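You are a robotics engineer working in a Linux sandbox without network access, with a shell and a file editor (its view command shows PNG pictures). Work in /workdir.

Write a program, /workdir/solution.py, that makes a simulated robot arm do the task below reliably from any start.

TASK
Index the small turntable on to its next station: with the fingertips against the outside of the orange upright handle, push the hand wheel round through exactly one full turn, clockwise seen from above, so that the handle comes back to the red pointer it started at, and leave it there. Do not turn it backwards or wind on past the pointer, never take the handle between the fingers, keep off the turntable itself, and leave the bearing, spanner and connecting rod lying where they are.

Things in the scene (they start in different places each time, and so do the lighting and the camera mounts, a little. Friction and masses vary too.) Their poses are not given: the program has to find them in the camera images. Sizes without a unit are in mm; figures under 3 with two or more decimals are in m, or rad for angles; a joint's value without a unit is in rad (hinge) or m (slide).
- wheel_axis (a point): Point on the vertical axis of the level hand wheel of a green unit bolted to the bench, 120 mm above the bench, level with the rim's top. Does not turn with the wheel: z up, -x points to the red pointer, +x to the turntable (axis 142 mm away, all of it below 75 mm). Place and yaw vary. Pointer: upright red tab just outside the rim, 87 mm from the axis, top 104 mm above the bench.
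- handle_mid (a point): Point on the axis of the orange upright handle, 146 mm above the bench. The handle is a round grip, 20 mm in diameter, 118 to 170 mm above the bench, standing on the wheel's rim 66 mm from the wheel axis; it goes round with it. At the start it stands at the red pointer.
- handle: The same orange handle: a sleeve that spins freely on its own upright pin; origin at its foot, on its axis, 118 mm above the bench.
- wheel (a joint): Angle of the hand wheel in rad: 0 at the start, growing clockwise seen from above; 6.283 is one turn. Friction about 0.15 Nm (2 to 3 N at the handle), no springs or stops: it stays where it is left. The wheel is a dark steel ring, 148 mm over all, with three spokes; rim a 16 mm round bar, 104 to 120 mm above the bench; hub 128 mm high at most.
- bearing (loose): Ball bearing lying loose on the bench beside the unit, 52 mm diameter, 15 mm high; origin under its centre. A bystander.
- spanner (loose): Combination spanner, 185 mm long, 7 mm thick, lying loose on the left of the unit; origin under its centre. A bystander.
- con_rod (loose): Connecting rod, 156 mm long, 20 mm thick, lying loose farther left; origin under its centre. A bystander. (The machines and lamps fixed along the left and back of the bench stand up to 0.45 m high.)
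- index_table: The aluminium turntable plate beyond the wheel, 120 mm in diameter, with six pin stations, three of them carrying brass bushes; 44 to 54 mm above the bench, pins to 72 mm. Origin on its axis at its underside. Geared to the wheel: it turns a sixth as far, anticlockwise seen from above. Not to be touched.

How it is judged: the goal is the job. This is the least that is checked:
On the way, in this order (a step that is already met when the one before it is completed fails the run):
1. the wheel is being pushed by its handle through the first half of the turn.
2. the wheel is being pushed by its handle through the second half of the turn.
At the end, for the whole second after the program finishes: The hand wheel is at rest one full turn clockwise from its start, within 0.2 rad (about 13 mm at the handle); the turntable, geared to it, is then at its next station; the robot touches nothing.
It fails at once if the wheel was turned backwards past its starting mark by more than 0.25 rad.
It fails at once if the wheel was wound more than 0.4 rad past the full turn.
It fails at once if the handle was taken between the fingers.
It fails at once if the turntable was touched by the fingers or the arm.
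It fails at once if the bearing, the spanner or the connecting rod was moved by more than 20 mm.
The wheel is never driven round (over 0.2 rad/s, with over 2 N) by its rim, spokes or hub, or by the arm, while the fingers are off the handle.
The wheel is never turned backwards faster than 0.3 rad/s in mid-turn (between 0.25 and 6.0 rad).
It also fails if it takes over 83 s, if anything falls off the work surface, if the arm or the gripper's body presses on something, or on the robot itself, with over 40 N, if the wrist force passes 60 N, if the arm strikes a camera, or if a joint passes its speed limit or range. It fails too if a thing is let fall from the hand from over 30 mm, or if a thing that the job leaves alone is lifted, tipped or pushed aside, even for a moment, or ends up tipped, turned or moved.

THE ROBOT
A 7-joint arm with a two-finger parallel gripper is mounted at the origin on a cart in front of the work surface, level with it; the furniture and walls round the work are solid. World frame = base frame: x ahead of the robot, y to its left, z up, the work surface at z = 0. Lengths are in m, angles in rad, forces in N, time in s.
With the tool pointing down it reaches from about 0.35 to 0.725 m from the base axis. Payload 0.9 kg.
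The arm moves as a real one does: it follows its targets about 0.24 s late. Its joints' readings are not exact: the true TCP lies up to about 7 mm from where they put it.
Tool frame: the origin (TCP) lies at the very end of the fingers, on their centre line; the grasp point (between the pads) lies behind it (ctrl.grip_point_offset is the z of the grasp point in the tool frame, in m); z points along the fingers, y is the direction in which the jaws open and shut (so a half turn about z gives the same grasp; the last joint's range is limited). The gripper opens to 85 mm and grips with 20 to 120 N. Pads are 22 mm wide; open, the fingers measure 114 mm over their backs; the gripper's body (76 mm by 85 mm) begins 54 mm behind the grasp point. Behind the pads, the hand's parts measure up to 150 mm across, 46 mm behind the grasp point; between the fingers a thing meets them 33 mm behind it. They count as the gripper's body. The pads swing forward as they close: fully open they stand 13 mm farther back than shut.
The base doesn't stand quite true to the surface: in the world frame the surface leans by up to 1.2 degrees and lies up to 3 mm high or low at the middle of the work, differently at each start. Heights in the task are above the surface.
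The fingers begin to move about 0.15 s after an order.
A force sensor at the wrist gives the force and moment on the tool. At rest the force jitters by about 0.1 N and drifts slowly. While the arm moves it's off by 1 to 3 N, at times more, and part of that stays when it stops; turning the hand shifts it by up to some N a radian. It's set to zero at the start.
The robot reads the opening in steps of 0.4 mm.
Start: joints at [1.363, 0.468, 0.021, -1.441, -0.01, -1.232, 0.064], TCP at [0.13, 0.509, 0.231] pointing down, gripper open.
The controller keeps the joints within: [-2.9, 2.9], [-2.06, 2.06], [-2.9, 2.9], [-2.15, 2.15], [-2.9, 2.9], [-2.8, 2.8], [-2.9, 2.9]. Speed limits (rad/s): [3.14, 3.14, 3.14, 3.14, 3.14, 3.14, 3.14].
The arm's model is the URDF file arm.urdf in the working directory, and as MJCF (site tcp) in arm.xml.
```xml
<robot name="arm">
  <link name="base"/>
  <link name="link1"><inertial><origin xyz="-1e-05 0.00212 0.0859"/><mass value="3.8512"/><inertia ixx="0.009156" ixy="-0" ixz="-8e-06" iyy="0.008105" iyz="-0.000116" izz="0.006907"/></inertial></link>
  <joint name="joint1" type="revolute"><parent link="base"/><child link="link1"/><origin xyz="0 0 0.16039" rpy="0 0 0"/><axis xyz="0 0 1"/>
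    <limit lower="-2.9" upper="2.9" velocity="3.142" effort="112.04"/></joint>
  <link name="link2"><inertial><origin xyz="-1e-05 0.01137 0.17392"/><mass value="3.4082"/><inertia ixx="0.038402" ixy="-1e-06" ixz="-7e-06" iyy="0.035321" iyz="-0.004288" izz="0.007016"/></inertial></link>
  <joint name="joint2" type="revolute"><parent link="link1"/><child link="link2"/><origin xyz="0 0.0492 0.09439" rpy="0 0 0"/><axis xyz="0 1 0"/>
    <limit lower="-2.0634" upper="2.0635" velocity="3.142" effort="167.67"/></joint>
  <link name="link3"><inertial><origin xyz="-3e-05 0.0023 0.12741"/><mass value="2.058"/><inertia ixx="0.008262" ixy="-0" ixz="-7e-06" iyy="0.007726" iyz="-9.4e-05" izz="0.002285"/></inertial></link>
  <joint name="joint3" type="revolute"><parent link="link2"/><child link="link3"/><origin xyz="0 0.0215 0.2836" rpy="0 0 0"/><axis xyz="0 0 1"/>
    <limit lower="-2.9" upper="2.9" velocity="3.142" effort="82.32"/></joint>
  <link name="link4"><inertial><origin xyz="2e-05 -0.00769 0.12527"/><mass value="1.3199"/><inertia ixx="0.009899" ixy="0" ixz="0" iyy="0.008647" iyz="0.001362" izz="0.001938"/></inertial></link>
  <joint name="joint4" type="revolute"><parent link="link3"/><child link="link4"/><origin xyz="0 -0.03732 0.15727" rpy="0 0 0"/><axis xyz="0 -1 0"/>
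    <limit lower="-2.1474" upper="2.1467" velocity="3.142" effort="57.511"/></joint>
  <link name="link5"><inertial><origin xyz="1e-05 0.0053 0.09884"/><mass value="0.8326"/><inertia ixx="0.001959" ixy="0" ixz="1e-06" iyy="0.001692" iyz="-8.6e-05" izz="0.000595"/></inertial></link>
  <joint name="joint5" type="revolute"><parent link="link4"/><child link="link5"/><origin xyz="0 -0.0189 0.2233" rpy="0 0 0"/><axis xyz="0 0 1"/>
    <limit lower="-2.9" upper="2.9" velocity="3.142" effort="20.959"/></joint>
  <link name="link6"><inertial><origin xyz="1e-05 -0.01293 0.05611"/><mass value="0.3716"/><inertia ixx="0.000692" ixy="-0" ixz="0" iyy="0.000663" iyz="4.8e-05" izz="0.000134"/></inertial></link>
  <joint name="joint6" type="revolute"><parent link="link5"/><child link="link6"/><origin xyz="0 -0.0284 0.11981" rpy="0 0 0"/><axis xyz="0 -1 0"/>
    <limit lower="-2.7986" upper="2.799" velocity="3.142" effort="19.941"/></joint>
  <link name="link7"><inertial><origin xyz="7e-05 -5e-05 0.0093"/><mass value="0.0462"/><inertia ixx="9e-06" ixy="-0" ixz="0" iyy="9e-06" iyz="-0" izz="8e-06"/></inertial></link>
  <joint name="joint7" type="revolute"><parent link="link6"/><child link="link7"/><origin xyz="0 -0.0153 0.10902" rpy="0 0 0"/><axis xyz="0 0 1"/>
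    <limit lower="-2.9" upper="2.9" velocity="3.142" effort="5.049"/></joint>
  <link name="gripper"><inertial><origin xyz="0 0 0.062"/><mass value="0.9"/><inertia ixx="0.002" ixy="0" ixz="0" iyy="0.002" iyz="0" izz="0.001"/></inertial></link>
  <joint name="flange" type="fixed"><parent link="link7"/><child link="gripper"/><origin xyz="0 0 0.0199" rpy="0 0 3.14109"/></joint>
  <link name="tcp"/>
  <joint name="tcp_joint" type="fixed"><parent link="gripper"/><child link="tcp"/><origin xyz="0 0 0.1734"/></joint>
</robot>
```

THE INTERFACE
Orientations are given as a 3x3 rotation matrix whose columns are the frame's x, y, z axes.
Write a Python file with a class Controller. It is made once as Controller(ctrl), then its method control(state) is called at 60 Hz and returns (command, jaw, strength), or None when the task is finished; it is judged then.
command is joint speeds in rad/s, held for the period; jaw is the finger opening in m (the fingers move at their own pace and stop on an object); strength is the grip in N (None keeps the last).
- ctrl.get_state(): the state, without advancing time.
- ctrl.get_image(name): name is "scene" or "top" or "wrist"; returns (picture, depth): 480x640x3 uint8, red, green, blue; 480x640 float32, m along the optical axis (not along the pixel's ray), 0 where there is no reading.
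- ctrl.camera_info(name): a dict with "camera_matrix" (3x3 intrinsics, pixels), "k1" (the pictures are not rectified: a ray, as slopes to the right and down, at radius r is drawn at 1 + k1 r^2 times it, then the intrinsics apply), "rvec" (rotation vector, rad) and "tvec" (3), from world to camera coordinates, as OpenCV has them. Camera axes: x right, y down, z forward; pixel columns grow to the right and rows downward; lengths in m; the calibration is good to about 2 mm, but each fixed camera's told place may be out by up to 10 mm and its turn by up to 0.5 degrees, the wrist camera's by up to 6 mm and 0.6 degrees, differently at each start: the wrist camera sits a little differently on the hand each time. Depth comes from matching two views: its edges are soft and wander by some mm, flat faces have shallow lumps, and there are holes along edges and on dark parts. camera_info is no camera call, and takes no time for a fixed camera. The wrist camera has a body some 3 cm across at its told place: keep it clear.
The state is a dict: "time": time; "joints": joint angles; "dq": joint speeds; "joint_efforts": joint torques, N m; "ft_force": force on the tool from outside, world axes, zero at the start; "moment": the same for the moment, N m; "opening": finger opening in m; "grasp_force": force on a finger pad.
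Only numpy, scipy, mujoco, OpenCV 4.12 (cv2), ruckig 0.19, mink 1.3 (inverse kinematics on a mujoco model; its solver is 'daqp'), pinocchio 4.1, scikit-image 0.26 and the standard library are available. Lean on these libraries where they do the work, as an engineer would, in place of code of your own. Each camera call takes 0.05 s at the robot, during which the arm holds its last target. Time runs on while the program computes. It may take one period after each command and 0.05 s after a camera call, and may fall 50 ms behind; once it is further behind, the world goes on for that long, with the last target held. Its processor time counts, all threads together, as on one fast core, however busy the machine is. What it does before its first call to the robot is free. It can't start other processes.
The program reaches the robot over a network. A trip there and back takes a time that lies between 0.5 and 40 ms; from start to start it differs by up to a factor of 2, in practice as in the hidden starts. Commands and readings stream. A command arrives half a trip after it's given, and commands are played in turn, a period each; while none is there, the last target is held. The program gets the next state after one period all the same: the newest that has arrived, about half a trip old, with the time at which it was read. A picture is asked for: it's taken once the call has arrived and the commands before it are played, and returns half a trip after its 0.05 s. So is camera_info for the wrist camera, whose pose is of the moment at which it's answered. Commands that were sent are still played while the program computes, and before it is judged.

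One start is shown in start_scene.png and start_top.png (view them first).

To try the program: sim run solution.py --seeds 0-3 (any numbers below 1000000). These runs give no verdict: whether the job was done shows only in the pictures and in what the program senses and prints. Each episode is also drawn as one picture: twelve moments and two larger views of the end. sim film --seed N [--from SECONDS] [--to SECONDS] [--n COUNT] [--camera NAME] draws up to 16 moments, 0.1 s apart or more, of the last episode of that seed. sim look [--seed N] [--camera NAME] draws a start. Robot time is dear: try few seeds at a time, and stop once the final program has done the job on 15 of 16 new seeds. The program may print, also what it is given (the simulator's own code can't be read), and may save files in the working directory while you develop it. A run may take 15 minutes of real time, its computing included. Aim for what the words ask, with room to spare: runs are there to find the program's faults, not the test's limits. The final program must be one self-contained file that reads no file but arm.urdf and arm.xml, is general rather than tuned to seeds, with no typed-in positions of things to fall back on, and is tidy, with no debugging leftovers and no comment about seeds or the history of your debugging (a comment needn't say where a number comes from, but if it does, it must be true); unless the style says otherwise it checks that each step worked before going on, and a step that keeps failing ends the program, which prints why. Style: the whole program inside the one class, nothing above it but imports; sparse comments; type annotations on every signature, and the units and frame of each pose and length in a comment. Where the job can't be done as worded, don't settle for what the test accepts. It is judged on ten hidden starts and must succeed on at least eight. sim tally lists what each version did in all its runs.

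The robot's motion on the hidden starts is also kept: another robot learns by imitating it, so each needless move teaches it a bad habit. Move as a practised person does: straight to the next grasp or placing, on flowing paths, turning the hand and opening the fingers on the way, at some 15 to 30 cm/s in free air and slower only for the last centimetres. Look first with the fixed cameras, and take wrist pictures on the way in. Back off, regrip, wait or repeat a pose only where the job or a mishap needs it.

View /workdir/start_scene.png

View /workdir/start_top.png

```bash
cd /workdir; ls -la; cat arm.xml; sim --help; sim run --help; sim look --help; sim film --help; nproc
```

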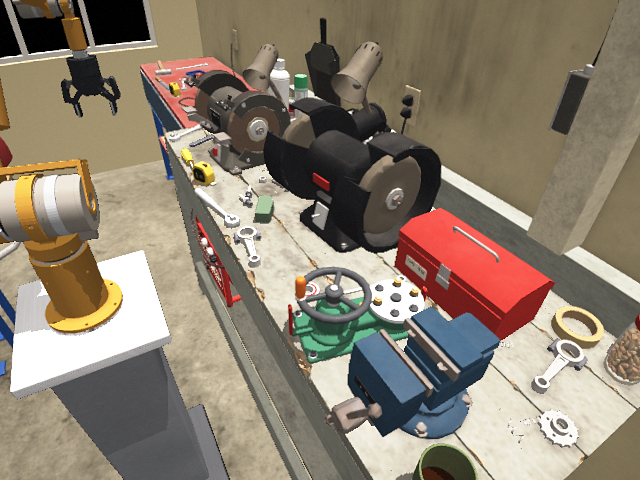

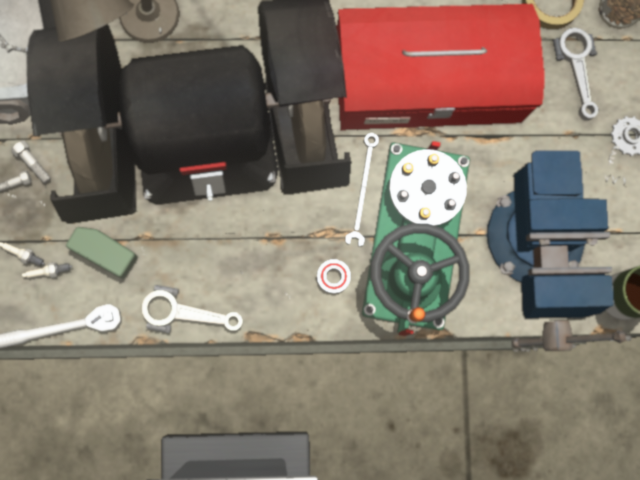

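```text
total 832
drwxr-xr-x  3 agent agent   4096 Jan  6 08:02 .
drwxr-xr-x 23 root  root    4096 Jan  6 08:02 ..
-rw-r--r--  1 agent agent   3454 Jan  1  1970 arm.urdf
-rw-r--r--  1 agent agent   2388 Jan  1  1970 arm.xml
drwxr-xr-x  2 agent agent   4096 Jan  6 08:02 pics
-rw-r--r--  1 agent agent 504527 Jan  1  1970 start_scene.png
-rw-r--r--  1 agent agent 322643 Jan  1  1970 start_top.png
<mujoco model="arm">
  <compiler angle="radian" eulerseq="XYZ"/>
  <worldbody>
    <body name="link1" pos="0 0 0.16039" euler="0 0 0">
      <joint name="joint1" axis="0 0 1" range="-2.9 2.9" armature="2.5"/>
      <inertial pos="-1e-05 0.00212 0.0859" mass="3.8512" fullinertia="0.009156 0.008105 0.006907 -0 -8e-06 -0.000116"/>
      <body name="link2" pos="0 0.0492 0.09439" euler="0 0 0">
        <joint name="joint2" axis="0 1 0" range="-2.0634 2.0635" armature="4.19"/>
        <inertial pos="-1e-05 0.01137 0.17392" mass="3.4082" fullinertia="0.038402 0.035321 0.007016 -1e-06 -7e-06 -0.004288"/>
        <body name="link3" pos="0 0.0215 0.2836" euler="0 0 0">
          <joint name="joint3" axis="0 0 1" range="-2.9 2.9" armature="1.5"/>
          <inertial pos="-3e-05 0.0023 0.12741" mass="2.058" fullinertia="0.008262 0.007726 0.002285 -0 -7e-06 -9.4e-05"/>
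          <body name="link4" pos="0 -0.03732 0.15727" euler="0 0 0">
            <joint name="joint4" axis="0 -1 0" range="-2.1474 2.1467" armature="0.87"/>
            <inertial pos="2e-05 -0.00769 0.12527" mass="1.3199" fullinertia="0.009899 0.008647 0.001938 0 0 0.001362"/>
            <body name="link5" pos="0 -0.0189 0.2233" euler="0 0 0">
              <joint name="joint5" axis="0 0 1" range="-2.9 2.9" armature="0.167"/>
              <inertial pos="1e-05 0.0053 0.09884" mass="0.8326" fullinertia="0.001959 0.001692 0.000595 0 1e-06 -8.6e-05"/>
              <body name="link6" pos="0 -0.0284 0.11981" euler="0 0 0">
                <joint name="joint6" axis="0 -1 0" range="-2.7986 2.799" armature="0.165"/>
                <inertial pos="1e-05 -0.01293 0.05611" mass="0.3716" fullinertia="0.000692 0.000663 0.000134 -0 0 4.8e-05"/>
                <body name="link7" pos="0 -0.0153 0.10902" euler="0 0 0">
                  <joint name="joint7" axis="0 0 1" range="-2.9 2.9" armature="0.00859"/>
                  <inertial pos="7e-05 -5e-05 0.0093" mass="0.0462" fullinertia="9e-06 9e-06 8e-06 -0 0 -0"/>
                  <body name="gripper" pos="0 0 0.0199" euler="0 0 3.14109">
                    <inertial pos="0 0 0.062" mass="0.9" diaginertia="0.002 0.002 0.001"/>
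                    <site name="tcp" pos="0 0 0.1734"/>
                  </body>
                </body>
              </body>
            </body>
          </body>
        </body>
      </body>
    </body>
  </worldbody>
</mujoco>usage: sim [-h] {run,look,film,tally} ...

positional arguments:
  {run,look,film,tally}

options:
  -h, --help            show this help message and exit
usage: sim run [-h] [--seeds SEEDS] [--film] program

positional arguments:
  program

options:
  -h, --help     show this help message and exit
  --seeds SEEDS
  --film
usage: sim look [-h] [--seed SEED] [--camera CAMERA]

options:
  -h, --help       show this help message and exit
  --seed SEED
  --camera CAMERA
usage: sim film [-h] [--seed SEED] [--from START] [--to STOP] [--n N]
                [--camera CAMERA]

options:
  -h, --help       show this help message and exit
  --seed SEED
  --from START
  --to STOP
  --n N
  --camera CAMERA
4
```

```bash
cd /workdir; mkdir -p dev; cat > dev/cap.py <<'E'
import numpy as np, pickle, time
class Controller:
    def __init__(s, ctrl):
        s.c=ctrl
        d={}
        print([a for a in dir(ctrl) if not a.startswith('_')], ctrl.grip_point_offset)
        for n in ['top','scene','wrist']:
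            d[n]=ctrl.get_image(n)+(ctrl.camera_info(n),)
        d['state']=ctrl.get_state()
        print(d['state']); print({n:d[n][2] for n in ['top','scene','wrist']})
        pickle.dump(d,open('/workdir/dev/cap_%d.pkl'%int(time.time()*1000),'wb'))
    def control(s,st): return None
E
sim run dev/cap.py --seeds 0-3; ls dev pics
```

```text
seed 0: ran (1.46 s)
  peaks (forces smoothed over 0.04 s; joint_speed as a share of its limit): {'wrist_N': 0.06, 'joint_speed': 0.0}
  printed:
    ['IKError', 'camera_info', 'get_image', 'get_state', 'grip_point_offset'] -0.0187
    {'time': 0.1583, 'joints': array([ 1.36340742,  0.46905116,  0.02056757, -1.44211531, -0.00968786,
           -1.23199396,  0.06439523]), 'dq': array([ 0.00017304,  0.00108615,  0.00023359, -0.00064825, -0.00089194,
            0.00075349, -0.00069829]), 'joint_efforts': array([-1.48444673e-01, -2.86345909e+01, -1.02032864e+00,  8.17410543e+00,
           -4.43542893e-01,  6.79355653e-02, -2.38728434e-02]), 'ft_force': array([-0.07208372,  0.07668487, -0.07576654]), 'moment': array([-0.00094245,  0.00060774,  0.0010021 ]), 'grasp_force': 0.0, 'opening': 0.08529300000000001}
    {'top': {'camera_matrix': array([[903.72193906,   0.        , 324.59371619],
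           [  0.        , 903.72193906, 251.34658086],
           [  0.        ,   0.        ,   1.        ]]), 'k1': -0.06640001288992893, 'rvec': array([ 2.17266629, -2.16797957,  0.17788492]), 'tvec': array([-0.14832903,  0.51313698,  1.35751661])}, 'scene': {'camera_matrix': array([[382.01301869,   0.        , 320.15660174],
           [  0.        , 382.01301869, 246.3149846 ],
           [  0.        ,   0.        ,   1.        ]]), 'k1': -0.06357718384713758, 'rvec': array([ 2.17550782, -0.5998748 ,  0.24153173]), 'tvec': array([-0.49477609,  0.15572894,  0.85285839])}, 'wrist': {'camera_matrix': array([[434.5202437 ,   0.        , 318.37152416],
           [  0.        , 434.5202437 , 249.62438009],
           [  0.        ,   0.        ,   1.        ]]), 'k1': -0.0529532362045503, 'rvec': array([-2.85026307,  0.35705382,  0.04838586]), 'tvec': array([-0.01919854,  0.47068398,  0.51820743])}}
seed 1: ran (1.46 s)
  peaks (forces smoothed over 0.04 s; joint_speed as a share of its limit): {'wrist_N': 0.06, 'joint_speed': 0.0}
  printed:
    ['IKError', 'camera_info', 'get_image', 'get_state', 'grip_point_offset'] -0.0187
    {'time': 0.1583, 'joints': array([ 1.36341269,  0.46903488,  0.02056589, -1.44143042, -0.00967895,
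           -1.23200094,  0.06440476]), 'dq': array([ 2.19592393e-04,  4.09092887e-04,  4.95535173e-04, -1.06631702e-03,
           -1.45202055e-03, -8.35235131e-05, -1.69209428e-03]), 'joint_efforts': array([-4.14141587e-01, -2.82999632e+01, -1.12330499e+00,  1.03876999e+01,
           -5.26695034e-01,  1.62171952e-02,  4.09720554e-02]), 'ft_force': array([-0.00838272,  0.15479247,  0.08903038]), 'moment': array([-0.00139338, -0.00337423,  0.00335878]), 'grasp_force': 0.0, 'opening': 0.08529300000000001}
    {'top': {'camera_matrix': array([[903.72193906,   0.        , 324.59371619],
           [  0.        , 903.72193906, 251.34658086],
           [  0.        ,   0.        ,   1.        ]]), 'k1': -0.06640001288992893, 'rvec': array([ 2.18026127, -2.21561455,  0.151218  ]), 'tvec': array([-0.15138148,  0.47761242,  1.36481874])}, 'scene': {'camera_matrix': array([[382.01301869,   0.        , 320.15660174],
           [  0.        , 382.01301869, 246.3149846 ],
           [  0.        ,   0.        ,   1.        ]]), 'k1': -0.06357718384713758, 'rvec': array([ 2.1927821 , -0.59777867,  0.25977961]), 'tvec': array([-0.51891762,  0.16851248,  0.82398045])}, 'wrist': {'camera_matrix': array([[434.5202437 ,   0.        , 318.37152416],
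           [  0.        , 434.5202437 , 249.62438009],
           [  0.        ,   0.        ,   1.        ]]), 'k1': -0.0529532362045503, 'rvec': array([-2.85094969,  0.35711521,  0.04834114]), 'tvec': array([-0.01916746,  0.47114728,  0.51819019])}}
seed 2: ran (1.46 s)
  peaks (forces smoothed over 0.04 s; joint_speed as a share of its limit): {'wrist_N': 0.12, 'joint_speed': 0.0}
  printed:
    ['IKError', 'camera_info', 'get_image', 'get_state', 'grip_point_offset'] -0.0187
    {'time': 0.1583, 'joints': array([ 1.36339201,  0.46905006,  0.02056403, -1.44142709, -0.00969112,
           -1.2319897 ,  0.06440137]), 'dq': array([ 6.30973820e-05, -1.75985458e-03, -1.73825389e-03, -8.53030254e-04,
           -9.98844680e-04, -1.72493265e-04,  8.95798997e-04]), 'joint_efforts': array([  0.09384858, -28.74394195,  -0.98728049,  10.3766693 ,
            -0.44166659,  -0.08947581,  -0.07641785]), 'ft_force': array([-0.14203263,  0.14590923,  0.09377179]), 'moment': array([0.00339885, 0.00740928, 0.00530674]), 'grasp_force': 0.0, 'opening': 0.08529300000000001}
    {'top': {'camera_matrix': array([[903.72193906,   0.        , 324.59371619],
           [  0.        , 903.72193906, 251.34658086],
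           [  0.        ,   0.        ,   1.        ]]), 'k1': -0.06640001288992893, 'rvec': array([ 2.13260345, -2.1945846 ,  0.16843434]), 'tvec': array([-0.14380741,  0.50312555,  1.38117279])}, 'scene': {'camera_matrix': array([[382.01301869,   0.        , 320.15660174],
           [  0.        , 382.01301869, 246.3149846 ],
           [  0.        ,   0.        ,   1.        ]]), 'k1': -0.06357718384713758, 'rvec': array([ 2.18868621, -0.57529389,  0.27282954]), 'tvec': array([-0.50337538,  0.13469687,  0.84764085])}, 'wrist': {'camera_matrix': array([[434.5202437 ,   0.        , 318.37152416],
           [  0.        , 434.5202437 , 249.62438009],
           [  0.        ,   0.        ,   1.        ]]), 'k1': -0.0529532362045503, 'rvec': array([-2.85093735,  0.35714567,  0.04833154]), 'tvec': array([-0.01917767,  0.47115598,  0.51818305])}}
seed 3: ran (1.46 s)
  peaks (forces smoothed over 0.04 s; joint_speed as a share of its limit): {'wrist_N': 0.06, 'joint_speed': 0.0}
  printed:
    ['IKError', 'camera_info', 'get_image', 'get_state', 'grip_point_offset'] -0.0187
    {'time': 0.1583, 'joints': array([ 1.36338416,  0.46904394,  0.02054371, -1.44210968, -0.00969247,
           -1.23199915,  0.06440334]), 'dq': array([ 0.0005631 , -0.00046931,  0.00047192, -0.00046503,  0.0012683 ,
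           -0.00031792, -0.0003372 ]), 'joint_efforts': array([ 4.32936533e-01, -2.86809445e+01, -8.30421158e-01,  8.21348838e+00,
           -4.34236707e-01,  2.27166281e-02, -1.02218039e-02]), 'ft_force': array([-0.04651073,  0.10763788,  0.03292054]), 'moment': array([ 0.00121865, -0.00163308,  0.00685149]), 'grasp_force': 0.0, 'opening': 0.08529300000000001}
    {'top': {'camera_matrix': array([[903.72193906,   0.        , 324.59371619],
           [  0.        , 903.72193906, 251.34658086],
           [  0.        ,   0.        ,   1.        ]]), 'k1': -0.06640001288992893, 'rvec': array([ 2.1577092 , -2.18057156,  0.18446426]), 'tvec': array([-0.15793375,  0.49233339,  1.36931102])}, 'scene': {'camera_matrix': array([[382.01301869,   0.        , 320.15660174],
           [  0.        , 382.01301869, 246.3149846 ],
           [  0.        ,   0.        ,   1.        ]]), 'k1': -0.06357718384713758, 'rvec': array([ 2.19530544, -0.51172818,  0.29879719]), 'tvec': array([-0.4984729 ,  0.12931761,  0.8375787 ])}, 'wrist': {'camera_matrix': array([[434.5202437 ,   0.        , 318.37152416],
           [  0.        , 434.5202437 , 249.62438009],
           [  0.        ,   0.        ,   1.        ]]), 'k1': -0.0529532362045503, 'rvec': array([-2.85025797,  0.35709222,  0.04837147]), 'tvec': array([-0.01920762,  0.47068651,  0.51820487])}}
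4 run
dev:
cap.py
cap_1799222597650.pkl
cap_1799222597849.pkl
cap_1799222597890.pkl
cap_1799222598480.pkl

pics:
```

```bash
cd /workdir; cat > dev/v.py <<'E'
import pickle,glob,cv2,numpy as np
rows=[]
for f in sorted(glob.glob('dev/cap_*.pkl')):
    d=pickle.load(open(f,'rb'))
    im,dep,ci=d['top']
    R=cv2.Rodrigues(ci['rvec'])[0]
    v,u=np.mgrid[:480,:640]
    xy=cv2.undistortPoints(np.stack([u,v],-1).reshape(-1,1,2).astype(float),ci['camera_matrix'],np.array([ci['k1'],0,0,0])).reshape(480,640,2)
    P=(np.dstack([xy*dep[...,None],dep])-ci['tvec'])@R
    h=cv2.applyColorMap(np.clip(P[...,2]/.25*255,0,255).astype(np.uint8),cv2.COLORMAP_TURBO);h[dep==0]=0
    rows.append(np.hstack([im[...,::-1],h,d['scene'][0][...,::-1]]))
    print(-R.T@ci['tvec'])
    ci=d['wrist'][2];R=cv2.Rodrigues(ci['rvec'])[0];print(-R.T@ci['tvec'],R.T)
cv2.imwrite('pics/a.png',np.vstack(rows)); cv2.imwrite('pics/w.png',d['wrist'][0][...,::-1])
import mujoco
m=mujoco.MjModel.from_xml_path('arm.xml');dd=mujoco.MjData(m);dd.qpos[:]=d['state']['joints'];mujoco.mj_forward(m,dd)
Rt=dd.site_xmat[0].reshape(3,3);print(dd.site_xpos,Rt);print(Rt.T@(-R.T@ci['tvec']-dd.site_xpos[0]),Rt.T@R.T)
E
python dev/v.py
```

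View /workdir/pics/a.png

View /workdir/pics/w.png

```text
[ 0.35136173 -0.09158864  1.4078056 ]
[0.1646191  0.56929943 0.3737204 ] [[ 9.69107712e-01 -2.37730045e-01 -6.56861287e-02]
 [-2.46637847e-01 -9.33977428e-01 -2.58565148e-01]
 [ 1.19342802e-04  2.66778164e-01 -9.63757955e-01]]
[ 0.30423576 -0.11097901  1.42740049]
[0.1646101  0.56911164 0.3734521 ] [[ 9.69098984e-01 -2.37734218e-01 -6.57997061e-02]
 [-2.46672103e-01 -9.33787068e-01 -2.59219182e-01]
 [ 1.82354862e-04  2.67439998e-01 -9.63574499e-01]]
[ 0.33372969 -0.09971387  1.41663123]
[0.16459149 0.56911534 0.37345456] [[ 9.69105187e-01 -2.37707216e-01 -6.58059000e-02]
 [-2.46647742e-01 -9.33793743e-01 -2.59218319e-01]
 [ 1.68927287e-04  2.67440694e-01 -9.63574308e-01]]
[ 0.31278482 -0.12252872  1.43826512]
[0.16463931 0.56930354 0.37370681] [[ 9.69102609e-01 -2.37751555e-01 -6.56835703e-02]
 [-2.46657893e-01 -9.33969823e-01 -2.58573495e-01]
 [ 1.29777993e-04  2.66785620e-01 -9.63755890e-01]]
[[0.12968342 0.50866721 0.23089885]] [[ 2.47143427e-01  9.68978863e-01 -2.97771094e-04]
 [ 9.68978593e-01 -2.47143583e-01 -7.31259227e-04]
 [-7.82166949e-04 -1.07807904e-04 -9.99999688e-01]]
[ 0.06728273  0.01887025 -0.14286267] [[ 5.01020191e-04 -9.63964171e-01 -2.66031627e-01]
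 [ 9.99999846e-01  4.19655913e-04  3.62689395e-04]
 [-2.37977836e-04 -2.66031767e-01  9.63964233e-01]]
```

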